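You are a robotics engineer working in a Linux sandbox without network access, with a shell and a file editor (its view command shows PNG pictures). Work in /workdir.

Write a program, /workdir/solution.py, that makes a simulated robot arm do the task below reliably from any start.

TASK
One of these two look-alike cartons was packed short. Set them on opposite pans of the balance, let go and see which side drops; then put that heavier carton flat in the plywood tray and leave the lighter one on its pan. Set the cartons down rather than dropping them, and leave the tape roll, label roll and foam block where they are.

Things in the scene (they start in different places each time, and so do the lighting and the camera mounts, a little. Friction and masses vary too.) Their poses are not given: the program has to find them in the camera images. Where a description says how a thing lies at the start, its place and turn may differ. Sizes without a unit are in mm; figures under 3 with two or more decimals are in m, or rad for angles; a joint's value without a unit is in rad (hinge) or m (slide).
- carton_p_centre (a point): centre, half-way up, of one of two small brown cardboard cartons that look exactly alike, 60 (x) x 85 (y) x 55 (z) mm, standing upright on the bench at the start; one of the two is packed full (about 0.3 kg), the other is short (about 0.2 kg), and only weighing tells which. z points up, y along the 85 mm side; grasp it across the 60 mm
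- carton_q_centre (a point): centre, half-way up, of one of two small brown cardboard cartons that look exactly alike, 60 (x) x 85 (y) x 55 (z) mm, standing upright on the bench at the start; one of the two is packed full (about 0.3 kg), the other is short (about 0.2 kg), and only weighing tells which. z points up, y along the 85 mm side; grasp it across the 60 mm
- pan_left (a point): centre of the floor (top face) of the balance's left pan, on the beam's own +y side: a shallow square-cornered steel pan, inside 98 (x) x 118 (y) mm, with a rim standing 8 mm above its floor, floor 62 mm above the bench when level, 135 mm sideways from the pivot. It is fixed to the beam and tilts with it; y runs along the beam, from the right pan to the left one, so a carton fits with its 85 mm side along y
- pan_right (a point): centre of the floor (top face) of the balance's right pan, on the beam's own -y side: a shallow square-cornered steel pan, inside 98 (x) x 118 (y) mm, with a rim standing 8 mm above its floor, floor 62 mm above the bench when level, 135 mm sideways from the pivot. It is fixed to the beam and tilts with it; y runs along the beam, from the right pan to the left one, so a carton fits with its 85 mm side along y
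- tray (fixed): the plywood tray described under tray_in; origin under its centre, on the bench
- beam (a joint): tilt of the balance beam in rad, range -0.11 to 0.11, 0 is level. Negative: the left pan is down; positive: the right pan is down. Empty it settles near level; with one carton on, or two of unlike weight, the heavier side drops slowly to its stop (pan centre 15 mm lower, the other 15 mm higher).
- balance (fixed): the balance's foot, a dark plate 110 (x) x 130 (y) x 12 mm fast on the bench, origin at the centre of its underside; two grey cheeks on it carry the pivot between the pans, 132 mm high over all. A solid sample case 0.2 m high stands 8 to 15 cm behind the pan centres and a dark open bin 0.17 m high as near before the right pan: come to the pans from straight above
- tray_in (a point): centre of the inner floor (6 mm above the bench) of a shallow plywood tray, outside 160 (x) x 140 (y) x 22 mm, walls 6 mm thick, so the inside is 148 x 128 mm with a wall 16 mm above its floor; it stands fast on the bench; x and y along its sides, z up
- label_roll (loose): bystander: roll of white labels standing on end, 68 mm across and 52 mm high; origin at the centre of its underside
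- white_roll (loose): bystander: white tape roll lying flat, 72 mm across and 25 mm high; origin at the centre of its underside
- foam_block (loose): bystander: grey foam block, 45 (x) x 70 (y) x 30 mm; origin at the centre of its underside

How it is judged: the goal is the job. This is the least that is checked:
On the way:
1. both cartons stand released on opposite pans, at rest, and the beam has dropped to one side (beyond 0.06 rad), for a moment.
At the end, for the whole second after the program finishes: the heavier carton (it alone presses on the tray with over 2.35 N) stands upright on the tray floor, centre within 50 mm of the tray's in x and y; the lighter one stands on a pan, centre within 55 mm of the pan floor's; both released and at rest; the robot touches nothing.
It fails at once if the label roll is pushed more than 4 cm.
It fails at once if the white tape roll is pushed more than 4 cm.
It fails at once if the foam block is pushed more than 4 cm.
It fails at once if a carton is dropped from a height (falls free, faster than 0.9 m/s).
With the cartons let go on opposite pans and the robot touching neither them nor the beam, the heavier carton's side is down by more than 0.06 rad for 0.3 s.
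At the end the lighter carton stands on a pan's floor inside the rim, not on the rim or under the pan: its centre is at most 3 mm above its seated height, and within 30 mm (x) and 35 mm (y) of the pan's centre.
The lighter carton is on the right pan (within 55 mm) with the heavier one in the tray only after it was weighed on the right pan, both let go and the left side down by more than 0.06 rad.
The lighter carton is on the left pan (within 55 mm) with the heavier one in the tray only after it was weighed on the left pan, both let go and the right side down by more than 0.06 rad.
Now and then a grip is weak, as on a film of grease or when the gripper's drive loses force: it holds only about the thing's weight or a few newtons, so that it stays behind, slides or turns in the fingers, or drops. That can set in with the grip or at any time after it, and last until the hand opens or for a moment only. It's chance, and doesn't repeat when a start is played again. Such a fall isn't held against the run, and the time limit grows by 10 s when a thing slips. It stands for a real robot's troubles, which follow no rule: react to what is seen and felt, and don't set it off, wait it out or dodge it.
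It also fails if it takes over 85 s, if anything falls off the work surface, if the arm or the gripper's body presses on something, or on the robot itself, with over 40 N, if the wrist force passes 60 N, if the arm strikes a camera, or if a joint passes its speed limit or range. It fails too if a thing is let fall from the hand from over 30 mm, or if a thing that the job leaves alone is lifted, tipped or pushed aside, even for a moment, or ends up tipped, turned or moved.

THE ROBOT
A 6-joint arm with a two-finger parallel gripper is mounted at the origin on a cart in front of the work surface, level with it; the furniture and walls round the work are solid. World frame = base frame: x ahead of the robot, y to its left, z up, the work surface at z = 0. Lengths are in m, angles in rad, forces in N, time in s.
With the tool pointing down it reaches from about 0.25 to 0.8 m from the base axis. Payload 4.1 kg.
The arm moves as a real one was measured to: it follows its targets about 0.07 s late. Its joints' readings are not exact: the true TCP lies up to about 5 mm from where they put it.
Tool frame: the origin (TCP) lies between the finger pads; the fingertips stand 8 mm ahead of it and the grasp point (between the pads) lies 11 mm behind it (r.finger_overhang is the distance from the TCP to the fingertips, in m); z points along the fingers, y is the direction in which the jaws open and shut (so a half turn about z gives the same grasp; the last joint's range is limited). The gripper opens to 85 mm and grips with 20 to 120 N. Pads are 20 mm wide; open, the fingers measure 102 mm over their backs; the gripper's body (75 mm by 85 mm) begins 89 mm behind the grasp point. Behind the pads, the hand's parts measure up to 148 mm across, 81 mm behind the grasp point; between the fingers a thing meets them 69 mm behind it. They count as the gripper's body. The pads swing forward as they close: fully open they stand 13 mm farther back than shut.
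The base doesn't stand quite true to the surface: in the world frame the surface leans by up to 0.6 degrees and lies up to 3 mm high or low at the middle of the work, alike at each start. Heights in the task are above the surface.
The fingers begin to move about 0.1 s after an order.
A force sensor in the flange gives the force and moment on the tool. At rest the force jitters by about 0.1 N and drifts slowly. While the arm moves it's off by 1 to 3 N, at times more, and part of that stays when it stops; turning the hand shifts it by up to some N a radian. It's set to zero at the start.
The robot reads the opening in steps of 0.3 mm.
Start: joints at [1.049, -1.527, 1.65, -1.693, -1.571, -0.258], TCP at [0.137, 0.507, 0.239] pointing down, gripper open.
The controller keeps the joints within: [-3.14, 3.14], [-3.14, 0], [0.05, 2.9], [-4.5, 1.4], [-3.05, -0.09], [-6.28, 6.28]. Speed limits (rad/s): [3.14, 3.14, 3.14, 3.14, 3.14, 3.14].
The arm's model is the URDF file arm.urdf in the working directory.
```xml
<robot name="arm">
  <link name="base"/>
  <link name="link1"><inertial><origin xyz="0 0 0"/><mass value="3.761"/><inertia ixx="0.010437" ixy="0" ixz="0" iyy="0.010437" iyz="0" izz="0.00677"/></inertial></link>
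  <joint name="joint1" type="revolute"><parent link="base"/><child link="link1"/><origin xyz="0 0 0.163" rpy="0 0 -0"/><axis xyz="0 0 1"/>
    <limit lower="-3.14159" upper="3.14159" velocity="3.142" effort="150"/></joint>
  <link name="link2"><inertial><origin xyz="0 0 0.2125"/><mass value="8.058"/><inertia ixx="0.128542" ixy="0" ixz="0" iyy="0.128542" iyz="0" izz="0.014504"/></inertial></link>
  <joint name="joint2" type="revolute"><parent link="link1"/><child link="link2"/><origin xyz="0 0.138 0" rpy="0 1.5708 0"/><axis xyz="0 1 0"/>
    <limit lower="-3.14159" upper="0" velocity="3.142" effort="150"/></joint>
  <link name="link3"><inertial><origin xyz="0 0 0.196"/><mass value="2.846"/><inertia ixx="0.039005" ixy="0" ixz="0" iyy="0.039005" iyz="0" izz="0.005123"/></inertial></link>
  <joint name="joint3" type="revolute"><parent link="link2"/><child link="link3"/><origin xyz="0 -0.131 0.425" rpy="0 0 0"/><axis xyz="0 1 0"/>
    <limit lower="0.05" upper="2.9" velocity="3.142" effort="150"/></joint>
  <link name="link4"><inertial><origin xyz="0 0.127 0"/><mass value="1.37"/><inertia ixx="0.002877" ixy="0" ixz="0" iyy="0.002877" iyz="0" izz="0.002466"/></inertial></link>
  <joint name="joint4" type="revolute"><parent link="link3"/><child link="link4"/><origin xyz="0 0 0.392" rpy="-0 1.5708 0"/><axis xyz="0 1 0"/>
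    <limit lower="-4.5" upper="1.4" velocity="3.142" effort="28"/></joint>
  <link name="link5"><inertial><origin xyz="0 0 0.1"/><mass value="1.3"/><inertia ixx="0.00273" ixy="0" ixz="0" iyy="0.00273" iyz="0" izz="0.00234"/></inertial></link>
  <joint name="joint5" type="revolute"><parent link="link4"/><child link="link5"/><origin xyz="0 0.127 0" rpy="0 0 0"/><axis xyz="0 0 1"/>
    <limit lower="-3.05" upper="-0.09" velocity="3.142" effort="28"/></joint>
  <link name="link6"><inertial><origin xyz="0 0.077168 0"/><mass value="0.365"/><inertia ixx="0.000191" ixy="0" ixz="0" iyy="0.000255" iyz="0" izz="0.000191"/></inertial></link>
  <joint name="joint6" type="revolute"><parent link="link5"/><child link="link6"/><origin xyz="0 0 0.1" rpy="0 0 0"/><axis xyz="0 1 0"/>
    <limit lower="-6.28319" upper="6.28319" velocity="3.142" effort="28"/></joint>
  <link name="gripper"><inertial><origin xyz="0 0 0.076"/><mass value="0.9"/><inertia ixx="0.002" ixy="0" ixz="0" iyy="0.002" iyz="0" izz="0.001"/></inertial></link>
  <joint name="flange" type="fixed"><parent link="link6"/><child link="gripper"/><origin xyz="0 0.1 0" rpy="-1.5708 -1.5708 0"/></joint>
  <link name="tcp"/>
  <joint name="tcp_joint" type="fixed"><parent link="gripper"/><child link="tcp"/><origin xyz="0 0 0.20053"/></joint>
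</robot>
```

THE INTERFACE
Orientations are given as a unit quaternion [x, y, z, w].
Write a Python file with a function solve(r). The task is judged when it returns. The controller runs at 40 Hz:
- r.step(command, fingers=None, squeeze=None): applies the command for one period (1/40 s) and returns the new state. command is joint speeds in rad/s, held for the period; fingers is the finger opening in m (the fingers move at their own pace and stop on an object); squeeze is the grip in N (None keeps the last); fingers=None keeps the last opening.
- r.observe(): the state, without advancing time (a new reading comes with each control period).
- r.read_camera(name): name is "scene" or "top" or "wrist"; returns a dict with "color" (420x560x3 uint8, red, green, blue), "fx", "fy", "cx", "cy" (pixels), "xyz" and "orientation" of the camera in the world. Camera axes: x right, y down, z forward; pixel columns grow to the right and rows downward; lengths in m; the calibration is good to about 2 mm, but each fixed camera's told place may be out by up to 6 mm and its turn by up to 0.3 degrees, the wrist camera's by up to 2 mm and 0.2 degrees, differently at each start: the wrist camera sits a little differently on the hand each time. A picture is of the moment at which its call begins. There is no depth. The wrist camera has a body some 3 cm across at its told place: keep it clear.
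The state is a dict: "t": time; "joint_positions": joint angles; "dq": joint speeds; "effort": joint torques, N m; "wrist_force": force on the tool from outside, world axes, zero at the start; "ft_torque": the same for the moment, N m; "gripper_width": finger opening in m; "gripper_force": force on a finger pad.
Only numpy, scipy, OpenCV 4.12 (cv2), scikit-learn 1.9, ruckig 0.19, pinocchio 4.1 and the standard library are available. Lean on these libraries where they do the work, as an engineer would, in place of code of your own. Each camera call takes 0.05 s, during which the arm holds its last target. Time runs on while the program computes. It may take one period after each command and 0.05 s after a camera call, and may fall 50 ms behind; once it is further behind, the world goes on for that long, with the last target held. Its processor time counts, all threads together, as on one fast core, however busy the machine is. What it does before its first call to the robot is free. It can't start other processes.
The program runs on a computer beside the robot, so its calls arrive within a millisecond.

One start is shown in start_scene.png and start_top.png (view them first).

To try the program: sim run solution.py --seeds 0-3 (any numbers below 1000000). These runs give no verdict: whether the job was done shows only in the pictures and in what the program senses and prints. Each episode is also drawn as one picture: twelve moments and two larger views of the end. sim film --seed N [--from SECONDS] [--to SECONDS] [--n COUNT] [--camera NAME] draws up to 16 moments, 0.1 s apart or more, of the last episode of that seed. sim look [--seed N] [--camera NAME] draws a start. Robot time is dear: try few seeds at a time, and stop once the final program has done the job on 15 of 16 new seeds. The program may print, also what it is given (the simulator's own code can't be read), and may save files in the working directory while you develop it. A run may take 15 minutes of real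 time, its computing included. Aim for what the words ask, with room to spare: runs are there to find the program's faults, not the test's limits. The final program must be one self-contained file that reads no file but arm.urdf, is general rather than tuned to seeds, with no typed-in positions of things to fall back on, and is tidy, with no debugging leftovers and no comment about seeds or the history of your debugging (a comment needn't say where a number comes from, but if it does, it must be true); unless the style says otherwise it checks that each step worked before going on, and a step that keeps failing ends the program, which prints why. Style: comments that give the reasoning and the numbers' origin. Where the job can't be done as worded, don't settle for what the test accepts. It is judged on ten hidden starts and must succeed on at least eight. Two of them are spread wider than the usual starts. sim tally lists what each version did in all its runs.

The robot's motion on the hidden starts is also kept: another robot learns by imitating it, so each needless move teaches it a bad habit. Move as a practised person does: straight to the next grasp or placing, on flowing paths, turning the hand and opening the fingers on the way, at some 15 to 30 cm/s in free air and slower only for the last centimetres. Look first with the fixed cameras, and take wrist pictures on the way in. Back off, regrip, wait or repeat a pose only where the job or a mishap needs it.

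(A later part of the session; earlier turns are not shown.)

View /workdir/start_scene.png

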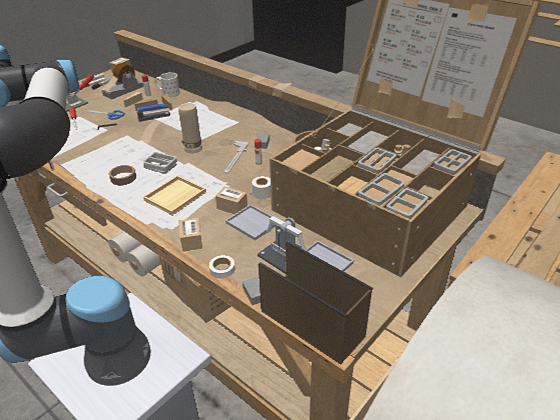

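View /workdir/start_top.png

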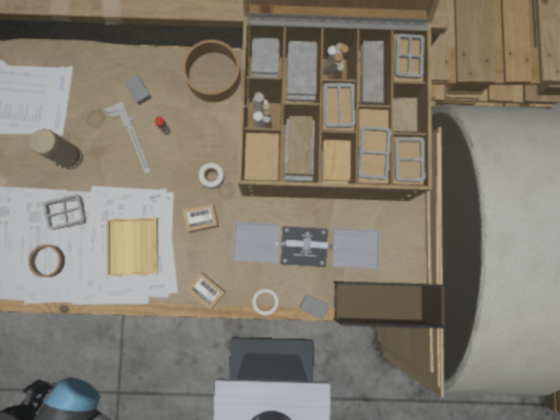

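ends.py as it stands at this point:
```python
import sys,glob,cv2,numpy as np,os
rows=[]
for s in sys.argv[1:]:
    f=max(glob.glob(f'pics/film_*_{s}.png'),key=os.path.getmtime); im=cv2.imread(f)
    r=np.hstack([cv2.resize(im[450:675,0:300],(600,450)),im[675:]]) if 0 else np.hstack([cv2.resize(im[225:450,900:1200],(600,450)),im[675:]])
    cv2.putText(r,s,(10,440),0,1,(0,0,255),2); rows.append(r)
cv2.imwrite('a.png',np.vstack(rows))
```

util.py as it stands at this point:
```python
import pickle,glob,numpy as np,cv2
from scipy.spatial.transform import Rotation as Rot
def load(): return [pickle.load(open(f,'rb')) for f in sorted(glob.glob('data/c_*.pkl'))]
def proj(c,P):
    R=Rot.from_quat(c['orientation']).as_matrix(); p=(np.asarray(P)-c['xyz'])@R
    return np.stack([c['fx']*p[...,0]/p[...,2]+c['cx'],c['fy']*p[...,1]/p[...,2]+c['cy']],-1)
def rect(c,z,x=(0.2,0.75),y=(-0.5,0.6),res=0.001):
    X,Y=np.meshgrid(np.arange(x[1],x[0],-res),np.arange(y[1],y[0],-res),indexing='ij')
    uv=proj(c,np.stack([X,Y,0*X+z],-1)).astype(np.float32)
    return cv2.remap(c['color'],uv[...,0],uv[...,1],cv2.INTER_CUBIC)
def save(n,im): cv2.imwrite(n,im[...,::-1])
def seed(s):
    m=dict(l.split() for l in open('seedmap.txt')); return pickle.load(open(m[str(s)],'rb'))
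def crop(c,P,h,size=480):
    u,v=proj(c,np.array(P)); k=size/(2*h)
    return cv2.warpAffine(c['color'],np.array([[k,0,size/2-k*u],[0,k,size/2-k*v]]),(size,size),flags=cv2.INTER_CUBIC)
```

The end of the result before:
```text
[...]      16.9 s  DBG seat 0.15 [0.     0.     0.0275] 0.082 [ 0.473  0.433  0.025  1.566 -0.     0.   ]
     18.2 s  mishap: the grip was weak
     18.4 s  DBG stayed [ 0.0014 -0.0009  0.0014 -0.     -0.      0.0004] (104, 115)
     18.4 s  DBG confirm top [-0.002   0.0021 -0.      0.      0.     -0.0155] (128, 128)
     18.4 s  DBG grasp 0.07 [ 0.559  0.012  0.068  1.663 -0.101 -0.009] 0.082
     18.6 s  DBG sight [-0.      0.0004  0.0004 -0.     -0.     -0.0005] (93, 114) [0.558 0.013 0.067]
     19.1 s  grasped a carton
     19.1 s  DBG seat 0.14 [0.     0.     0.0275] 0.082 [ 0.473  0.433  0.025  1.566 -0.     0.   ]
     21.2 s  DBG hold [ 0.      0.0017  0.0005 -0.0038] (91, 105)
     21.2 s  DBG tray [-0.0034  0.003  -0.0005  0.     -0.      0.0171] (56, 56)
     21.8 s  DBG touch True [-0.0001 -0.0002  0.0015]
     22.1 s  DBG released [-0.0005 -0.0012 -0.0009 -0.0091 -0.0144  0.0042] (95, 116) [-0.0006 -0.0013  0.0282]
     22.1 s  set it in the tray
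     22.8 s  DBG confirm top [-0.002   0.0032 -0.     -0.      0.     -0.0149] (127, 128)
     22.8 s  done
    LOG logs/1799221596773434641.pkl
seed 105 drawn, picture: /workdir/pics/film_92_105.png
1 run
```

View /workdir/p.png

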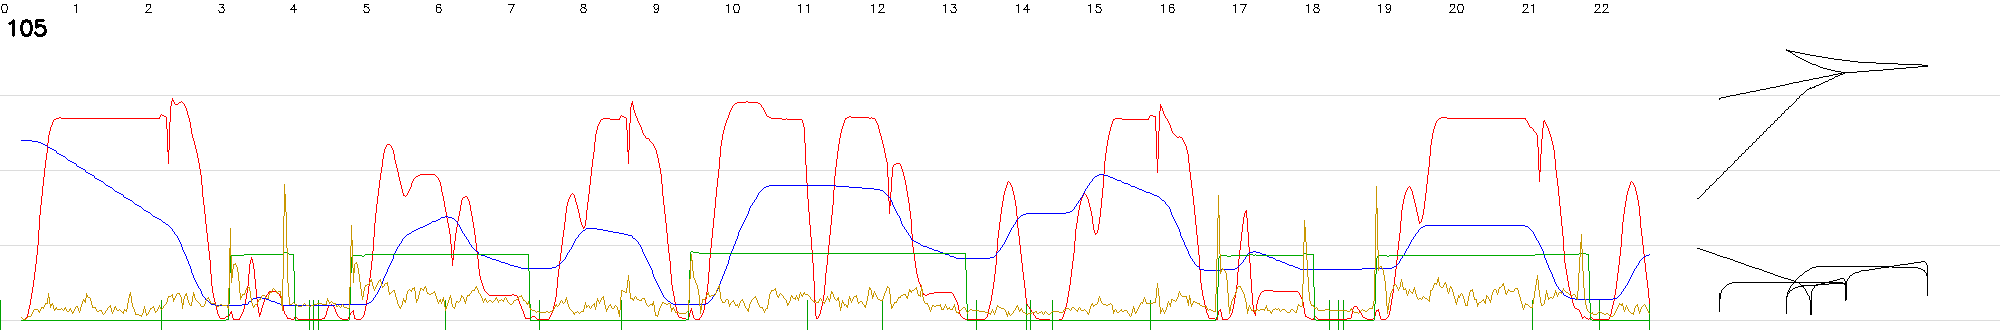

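```bash
cd /workdir && sim run solution.py --seeds 200-203 && python ends.py 200 201 202 203
```

View /workdir/a.png

```text
seed 200: ran (19.12 s, 0.24 s of it while the program computed)
  peaks (forces smoothed over 0.04 s; joint_speed as a share of its limit): {'wrist_N': 12.21, 'joint_speed': 0.57}
  printed:
      2.7 s  grasped a carton
      5.5 s  set it on the left pan
      7.9 s  grasped a carton
     11.4 s  set it on the right pan
     12.5 s  the right pan is down (+0.099 rad)
     13.5 s  grasped a carton
     17.1 s  set it in the tray
     17.8 s  done
seed 201: ran (20.3 s, 0.3 s of it while the program computed)
  peaks (forces smoothed over 0.04 s; joint_speed as a share of its limit): {'wrist_N': 11.37, 'joint_speed': 0.43}
  printed:
      3.3 s  grasped a carton
      6.1 s  set it on the left pan
      8.1 s  grasped a carton
     11.6 s  set it on the right pan
     12.6 s  the left pan is down (-0.114 rad)
     14.9 s  grasped a carton
     18.2 s  set it in the tray
     18.9 s  done
seed 202: ran (18.92 s, 0.12 s of it while the program computed)
  peaks (forces smoothed over 0.04 s; joint_speed as a share of its limit): {'wrist_N': 9.35, 'joint_speed': 0.45}
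  printed:
      2.9 s  grasped a carton
      5.3 s  set it on the left pan
      7.4 s  grasped a carton
     11.0 s  set it on the right pan
     12.0 s  the right pan is down (+0.105 rad)
     13.0 s  grasped a carton
     16.9 s  set it in the tray
     17.6 s  done
seed 203: ran (19.79 s, 0.19 s of it while the program computed)
  peaks (forces smoothed over 0.04 s; joint_speed as a share of its limit): {'wrist_N': 11.88, 'joint_speed': 0.27}
  printed:
      2.7 s  grasped a carton
      5.6 s  set it on the left pan
      7.5 s  grasped a carton
     10.9 s  set it on the right pan
     11.9 s  the right pan is down (+0.108 rad)
     13.5 s  grasped a carton
     17.7 s  set it in the tray
     18.4 s  done
seed 200 drawn, picture: /workdir/pics/film_96_200.png
seed 201 drawn, picture: /workdir/pics/film_96_201.png
seed 202 drawn, picture: /workdir/pics/film_96_202.png
seed 203 drawn, picture: /workdir/pics/film_96_203.png
4 run
```

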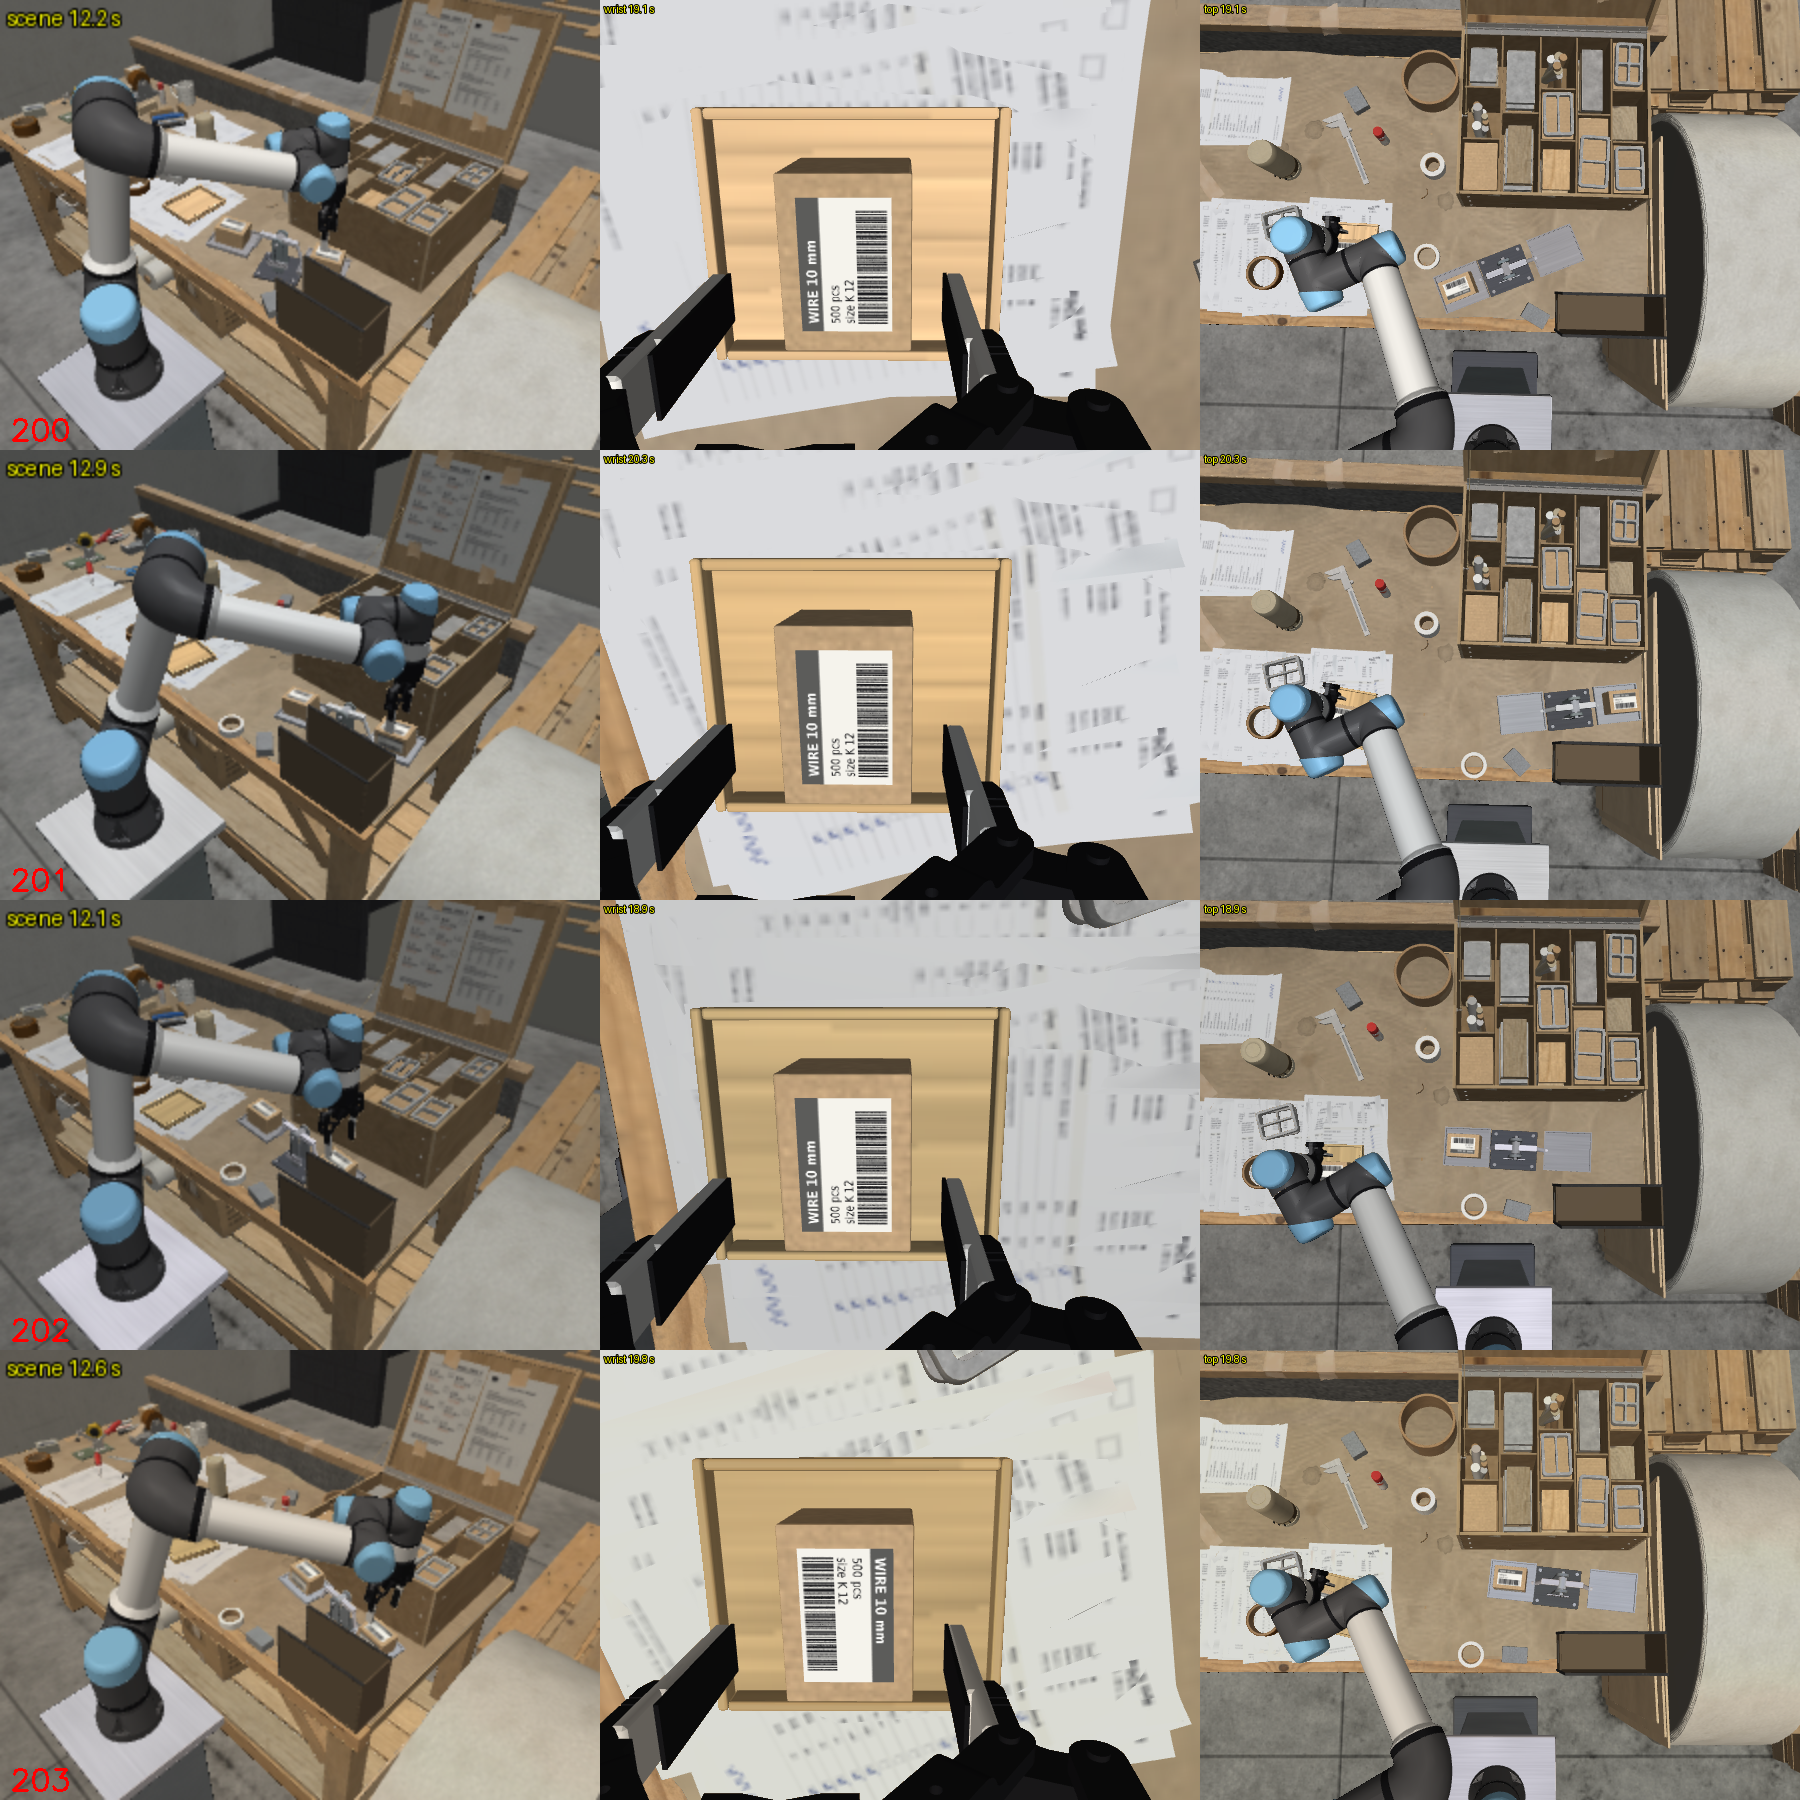

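```bash
cd /workdir && sim run solution.py --seeds 204-207 && python ends.py 204 205 206 207
```

View /workdir/a.png

```text
seed 204: ran (21.0 s, 0.45 s of it while the program computed)
  peaks (forces smoothed over 0.04 s; joint_speed as a share of its limit): {'wrist_N': 9.12, 'joint_speed': 0.46}
  printed:
      3.6 s  grasped a carton
      6.4 s  set it on the left pan
      8.6 s  grasped a carton
     12.7 s  set it on the right pan
     13.8 s  the right pan is down (+0.105 rad)
     14.8 s  grasped a carton
     18.9 s  set it in the tray
     19.6 s  done
seed 205: ran (18.82 s, 0.25 s of it while the program computed)
  peaks (forces smoothed over 0.04 s; joint_speed as a share of its limit): {'wrist_N': 12.1, 'joint_speed': 0.63}
  printed:
      2.7 s  grasped a carton
      5.5 s  set it on the left pan
      7.5 s  grasped a carton
     10.9 s  set it on the right pan
     11.9 s  the right pan is down (+0.102 rad)
     12.9 s  grasped a carton
     16.8 s  set it in the tray
     17.5 s  done
seed 206: ran (20.31 s, 0.13 s of it while the program computed)
  peaks (forces smoothed over 0.04 s; joint_speed as a share of its limit): {'wrist_N': 10.91, 'joint_speed': 0.55}
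  printed:
      2.8 s  grasped a carton
      5.6 s  set it on the left pan
      7.9 s  grasped a carton
     11.8 s  set it on the right pan
     12.9 s  the left pan is down (-0.118 rad)
     15.2 s  grasped a carton
     18.3 s  set it in the tray
     19.0 s  done
seed 207: ran (21.24 s, 0.24 s of it while the program computed)
  peaks (forces smoothed over 0.04 s; joint_speed as a share of its limit): {'wrist_N': 9.7, 'joint_speed': 0.45}
  printed:
      3.1 s  grasped a carton
      5.8 s  set it on the left pan
      8.1 s  grasped a carton
     12.2 s  set it on the right pan
     13.3 s  the right pan is down (+0.111 rad)
     14.8 s  grasped a carton
     19.2 s  set it in the tray
     19.9 s  done
seed 204 drawn, picture: /workdir/pics/film_100_204.png
seed 205 drawn, picture: /workdir/pics/film_100_205.png
seed 206 drawn, picture: /workdir/pics/film_100_206.png
seed 207 drawn, picture: /workdir/pics/film_100_207.png
4 run
```

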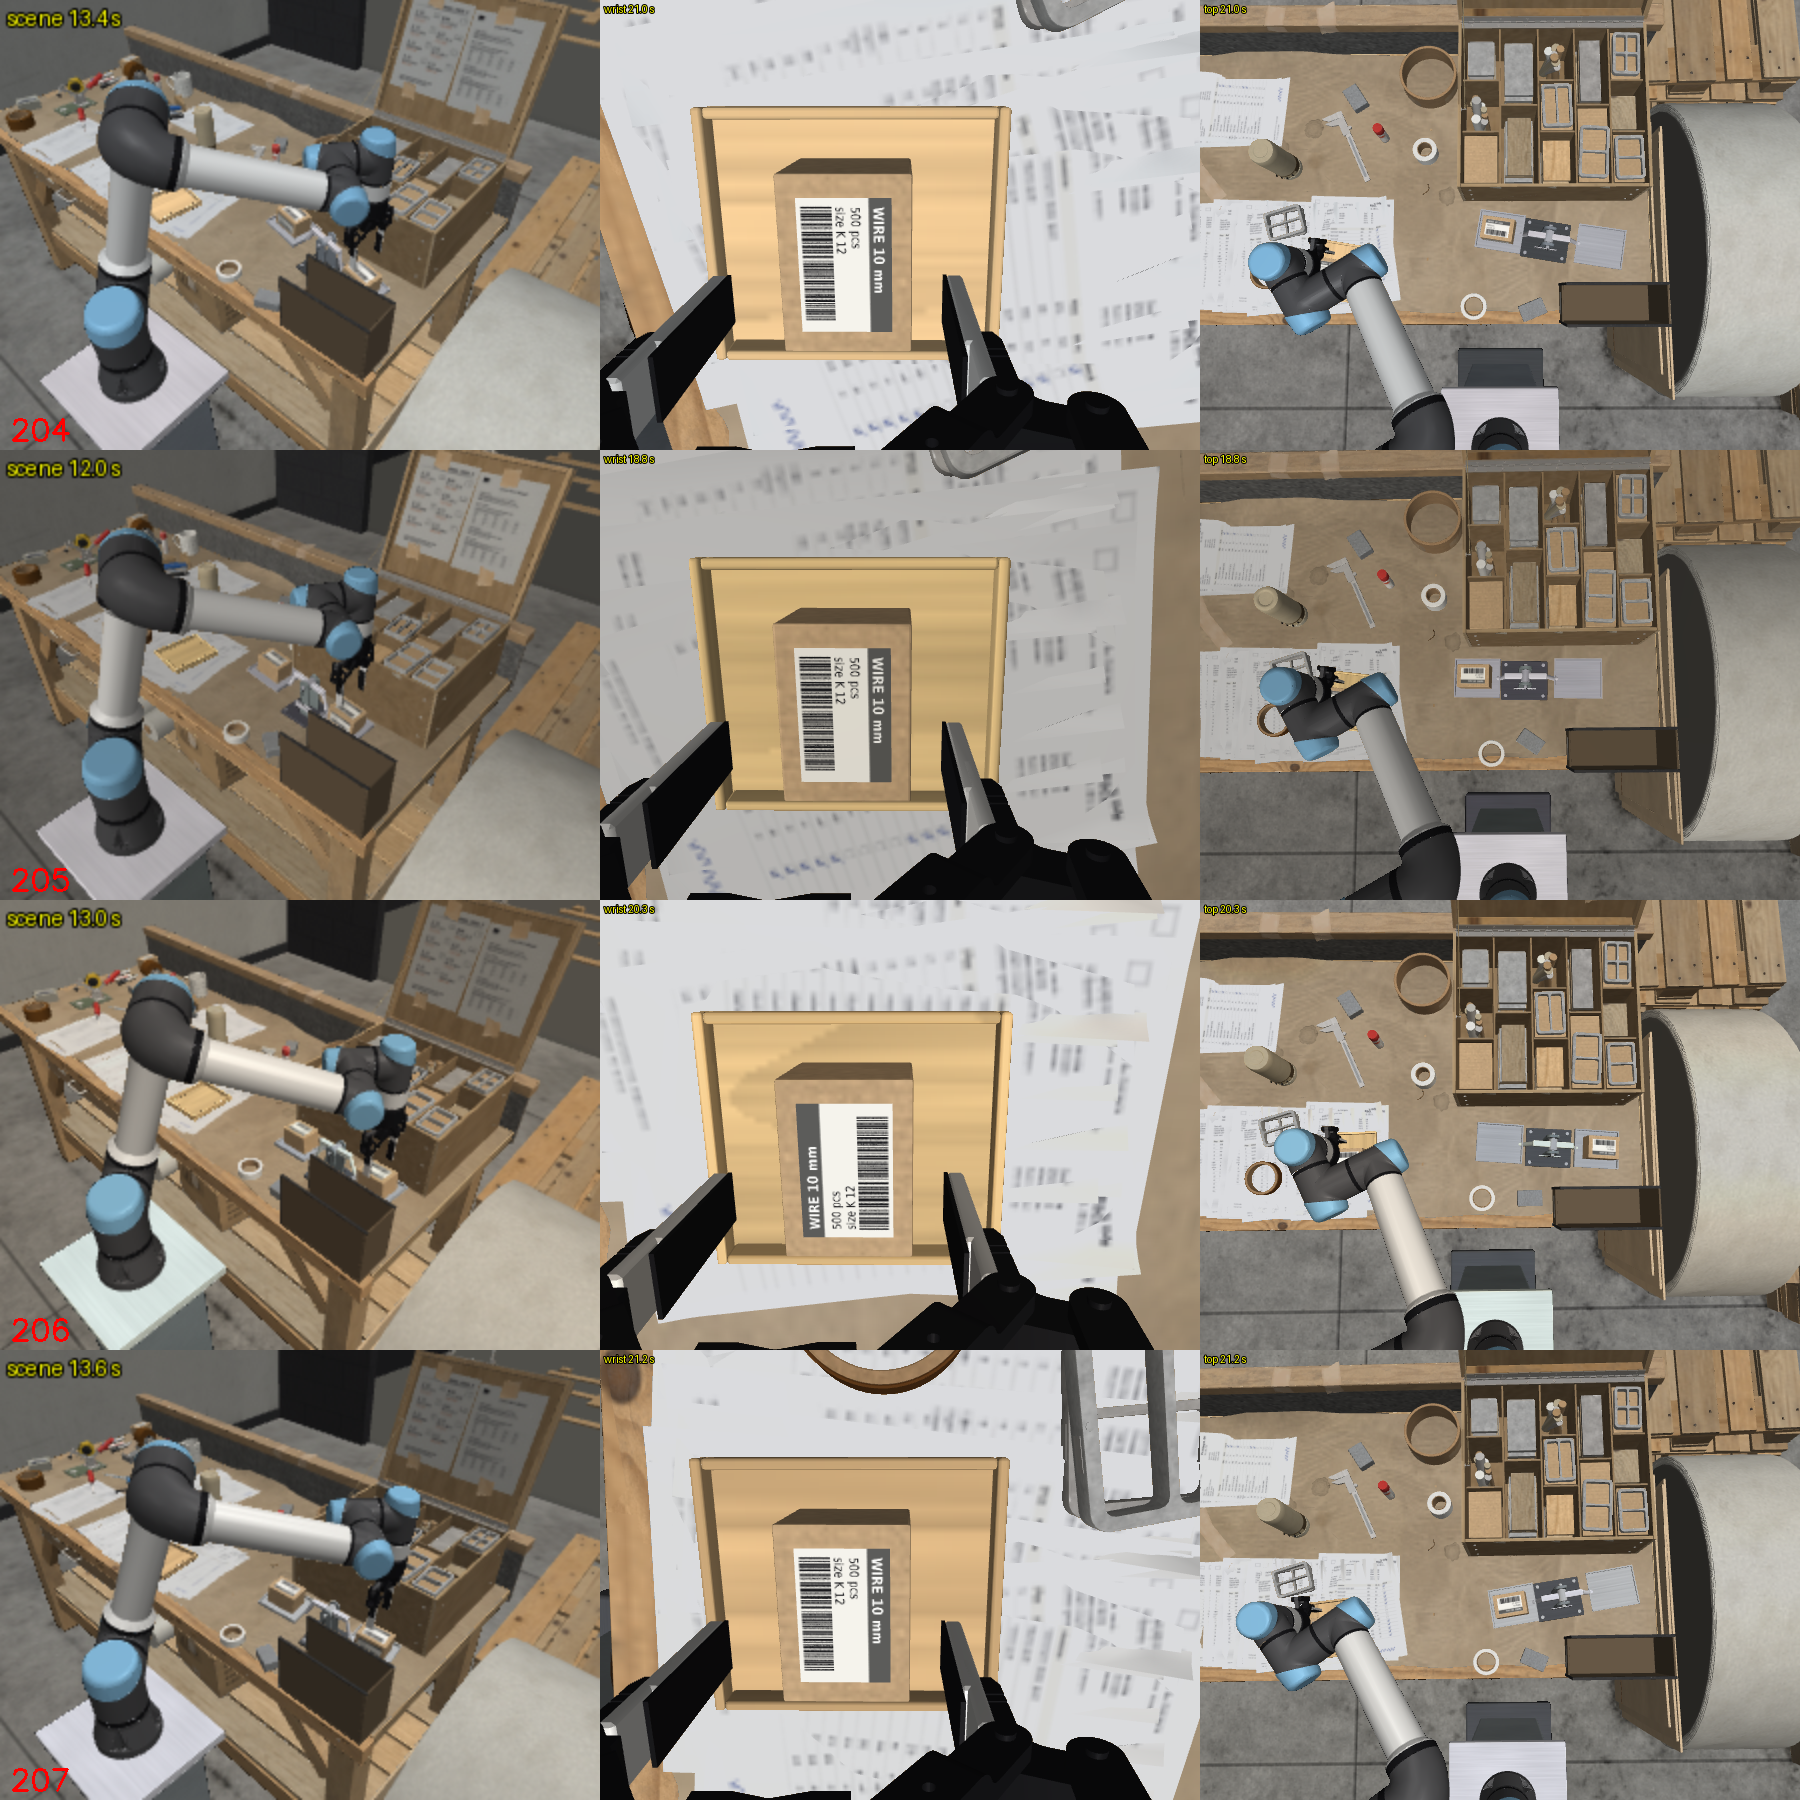

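```bash
cd /workdir && sim run solution.py --seeds 208-211 && python ends.py 208 209 210 211
```

View /workdir/a.png

```text
seed 208: ran (21.97 s, 0.57 s of it while the program computed)
  peaks (forces smoothed over 0.04 s; joint_speed as a share of its limit): {'wrist_N': 11.8, 'joint_speed': 0.54}
  printed:
      2.9 s  grasped a carton
      6.3 s  set it on the right pan
     10.7 s  grasped a carton
     14.2 s  set it on the left pan
     15.8 s  the left pan is down (-0.128 rad)
     17.3 s  grasped a carton
     19.9 s  set it in the tray
     20.6 s  done
seed 209: ran (19.07 s, 0.22 s of it while the program computed)
  peaks (forces smoothed over 0.04 s; joint_speed as a share of its limit): {'wrist_N': 10.61, 'joint_speed': 0.5}
  printed:
      2.8 s  grasped a carton
      5.4 s  set it on the left pan
      7.6 s  grasped a carton
     11.2 s  set it on the right pan
     12.3 s  the right pan is down (+0.103 rad)
     13.3 s  grasped a carton
     17.0 s  set it in the tray
     17.7 s  done
seed 210: ran (22.46 s, 0.36 s of it while the program computed)
  peaks (forces smoothed over 0.04 s; joint_speed as a share of its limit): {'wrist_N': 9.9, 'joint_speed': 0.38}
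  printed:
      3.0 s  grasped a carton
      3.9 s  mishap: the grip was weak
      4.7 s  grasped a carton
      6.5 s  the grip has weakened
      7.8 s  set it on the left pan
     10.2 s  grasped a carton
     14.0 s  set it on the right pan
     15.1 s  the right pan is down (+0.103 rad)
     16.1 s  grasped a carton
     20.4 s  set it in the tray
     21.1 s  done
seed 211: ran (19.93 s, 0.26 s of it while the program computed)
  peaks (forces smoothed over 0.04 s; joint_speed as a share of its limit): {'wrist_N': 14.2, 'joint_speed': 0.53}
  printed:
      2.9 s  grasped a carton
      5.7 s  set it on the left pan
      7.8 s  grasped a carton
     11.5 s  set it on the right pan
     12.6 s  the left pan is down (-0.113 rad)
     14.9 s  grasped a carton
     17.9 s  set it in the tray
     18.6 s  done
seed 208 drawn, picture: /workdir/pics/film_104_208.png
seed 209 drawn, picture: /workdir/pics/film_104_209.png
seed 210 drawn, picture: /workdir/pics/film_104_210.png
seed 211 drawn, picture: /workdir/pics/film_104_211.png
4 run
```

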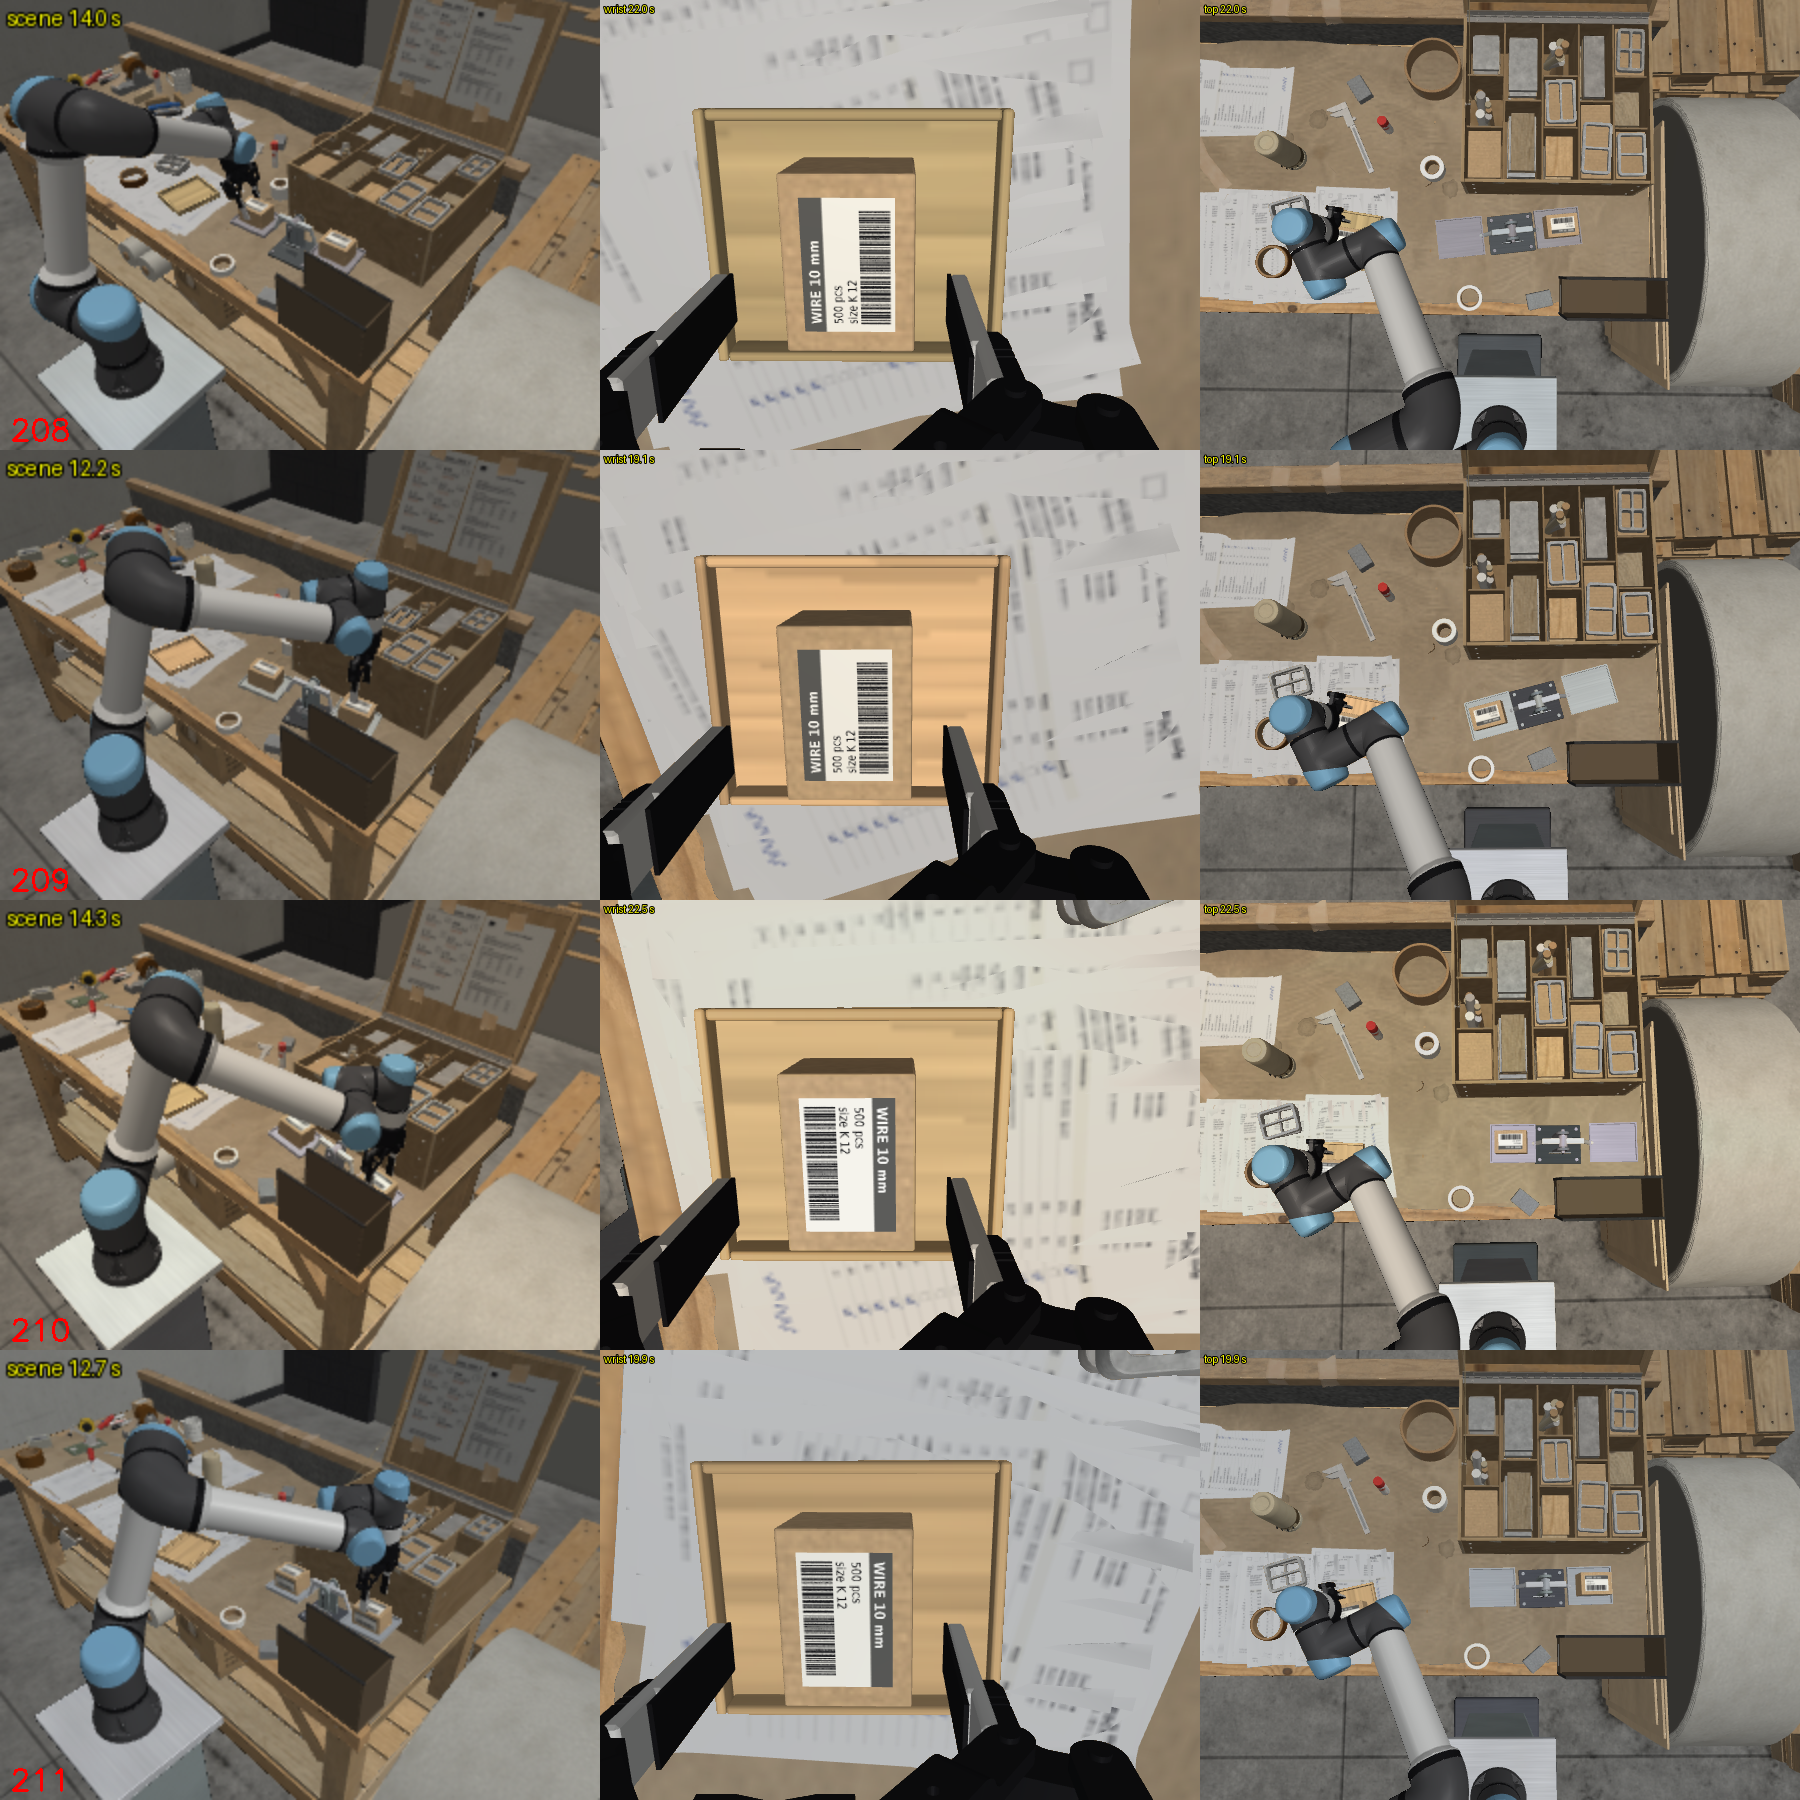

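```bash
cd /workdir && sim run solution.py --seeds 212-215 && python ends.py 212 213 214 215; sim tally
```

View /workdir/a.png

```text
seed 212: ran (19.98 s, 0.71 s of it while the program computed)
  peaks (forces smoothed over 0.04 s; joint_speed as a share of its limit): {'wrist_N': 13.61, 'joint_speed': 0.5}
  printed:
      2.9 s  grasped a carton
      5.6 s  set it on the left pan
      8.3 s  grasped a carton
     12.2 s  set it on the right pan
     13.2 s  the left pan is down (-0.121 rad)
     15.1 s  grasped a carton
     17.9 s  set it in the tray
     18.6 s  done
seed 213: ran (18.77 s, 0.19 s of it while the program computed)
  peaks (forces smoothed over 0.04 s; joint_speed as a share of its limit): {'wrist_N': 13.43, 'joint_speed': 0.34}
  printed:
      2.9 s  grasped a carton
      5.5 s  set it on the left pan
      7.4 s  grasped a carton
     10.7 s  set it on the right pan
     11.8 s  the right pan is down (+0.105 rad)
     12.8 s  grasped a carton
     16.7 s  set it in the tray
     17.4 s  done
seed 214: ran (20.64 s, 0.24 s of it while the program computed)
  peaks (forces smoothed over 0.04 s; joint_speed as a share of its limit): {'wrist_N': 11.06, 'joint_speed': 0.44}
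  printed:
      3.2 s  grasped a carton
      5.9 s  set it on the left pan
      8.2 s  grasped a carton
     12.1 s  set it on the right pan
     13.1 s  the left pan is down (-0.113 rad)
     15.5 s  grasped a carton
     18.6 s  set it in the tray
     19.3 s  done
seed 215: ran (25.62 s, 0.94 s of it while the program computed)
  peaks (forces smoothed over 0.04 s; joint_speed as a share of its limit): {'wrist_N': 11.68, 'joint_speed': 0.6}
  printed:
      3.8 s  grasped a carton
      6.6 s  set it on the left pan
      9.1 s  grasped a carton
      9.6 s  mishap: the carton slipped out of the fingers
     10.9 s  grasped a carton
     12.0 s  mishap: the grip was weak
     12.8 s  grasped a carton
     16.9 s  set it on the right pan
     18.0 s  the left pan is down (-0.115 rad)
     20.3 s  grasped a carton
     23.6 s  set it in the tray
     24.3 s  done
seed 212 drawn, picture: /workdir/pics/film_108_212.png
seed 213 drawn, picture: /workdir/pics/film_108_213.png
seed 214 drawn, picture: /workdir/pics/film_108_214.png
seed 215 drawn, picture: /workdir/pics/film_108_215.png
4 run
versions 1-3: 25 runs
version 4, cap.py: 36 runs, on seeds 24-59; peak wrist force 0 N, highest fall 0 mm, largest shift of a thing to be left alone 0 mm
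version 5, dev.py: 2 runs, on seeds 24-25; peak wrist force 12 N, highest fall 2 mm, largest shift of a thing to be left alone 0 mm
version 6, dev.py: 4 runs, on seeds 24-27; peak wrist force 17 N, highest fall 2 mm, largest shift of a thing to be left alone 0 mm
version 7, dev.py: 4 runs, on seeds 30,38,41,55; peak wrist force 12 N, highest fall 1 mm, largest shift of a thing to be left alone 0 mm
version 8, dev.py: 1 runs, on seeds 30; peak wrist force 10 N, highest fall 1 mm, largest shift of a thing to be left alone 0 mm
version 9, dev.py: 4 runs, on seeds 60-63; peak wrist force 25 N, highest fall 54 mm, largest shift of a thing to be left alone 44 mm
version 10, dev.py: 2 runs, on seeds 43-44; peak wrist force 13 N, highest fall 2 mm, largest shift of a thing to be left alone 0 mm
version 11, dev.py: 3 runs, on seeds 64-66; peak wrist force 14 N, highest fall 60 mm, largest shift of a thing to be left alone 0 mm
version 12, dev.py: 2 runs, on seeds 64-65; peak wrist force 12 N, highest fall 1 mm, largest shift of a thing to be left alone 0 mm
version 13, solution.py: 8 runs, on seeds 100-107; peak wrist force 43 N, highest fall 2 mm, largest shift of a thing to be left alone 0 mm
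version 14, dev.py: 1 runs, on seeds 105; peak wrist force 12 N, highest fall 1 mm, largest shift of a thing to be left alone 0 mm
version 15, solution.py as it stands: 16 runs, on seeds 200-215; peak wrist force 14 N, highest fall 2 mm, largest shift of a thing to be left alone 0 mm
```

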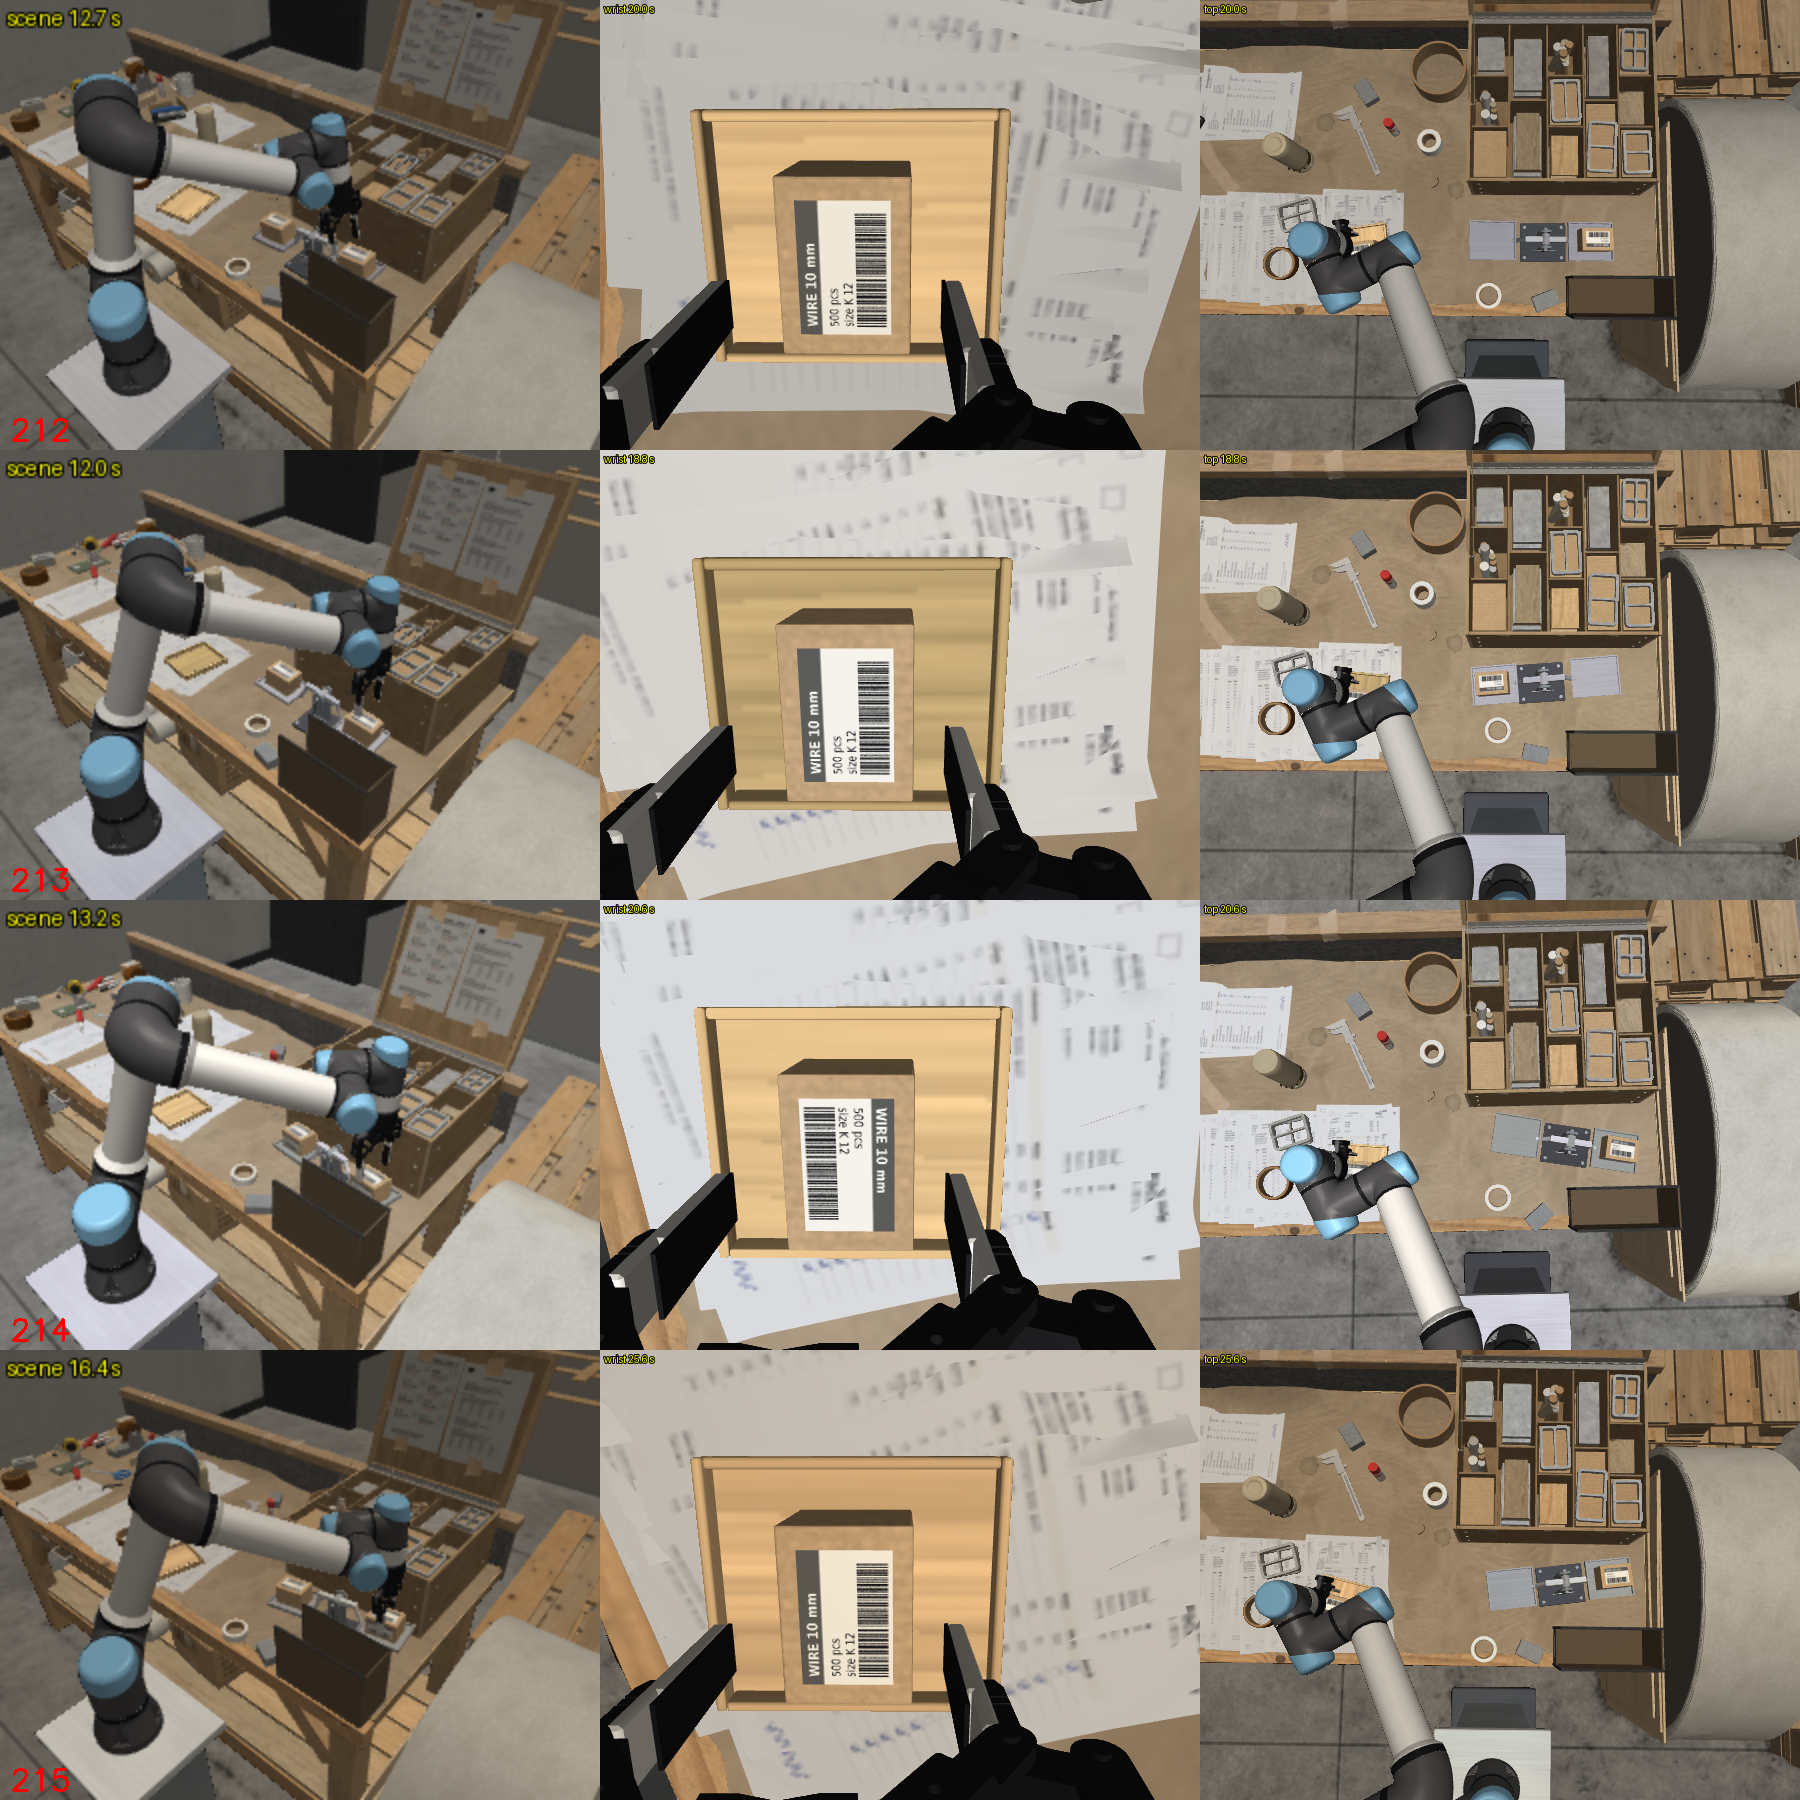

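```bash
cd /workdir && grep -nE "DBG|seed|open\(|pickle|TODO" solution.py; grep -n "^import\|^from\|print(" solution.py; python - <<'E'
from util import *
for sd in (24,25,26,27,38,43,44,55,64,65):
    log,_=pickle.load(open(f'logs/s{sd}.pkl','rb'))
    g=np.array([s['gripper_force']>20 for c,f,s in log]); fz=np.array([s['wrist_force'][2] for c,f,s in log])
    on=np.flatnonzero(np.diff(g.astype(int))==1); off=np.flatnonzero(np.diff(g.astype(int))==-1)
    print(sd,[round(float(np.mean(fz[max(0,a-40):a-5])-np.mean(fz[a+10:a+60])),1) for a,b in zip(on,off) if b-a>70])
E
```

```text
9:import bisect
10:import contextlib
11:import functools
12:import itertools
13:import operator
14:from collections import namedtuple
16:import cv2
17:import numpy as np
18:import pinocchio as pin
19:import ruckig
20:from scipy.spatial.transform import Rotation
1055:        print(f"{self.arm.state['t']:5.1f} s  {text}")
1503:        print(f"giving up: {failure}")
24 [3.7, 2.6, 3.4]
25 [2.8, 1.9, 3.0]
26 [2.4, 3.0, 3.5]
27 [2.2, 3.5, 3.1]
38 [1.8, 3.0, 3.3]
43 [1.6, 2.9, 2.5]
44 [2.8, 1.6, 2.5]
55 [2.9, 1.1, 3.0]
64 [1.6, 3.2, 3.3]
65 [2.4, 2.7, 2.9]
```

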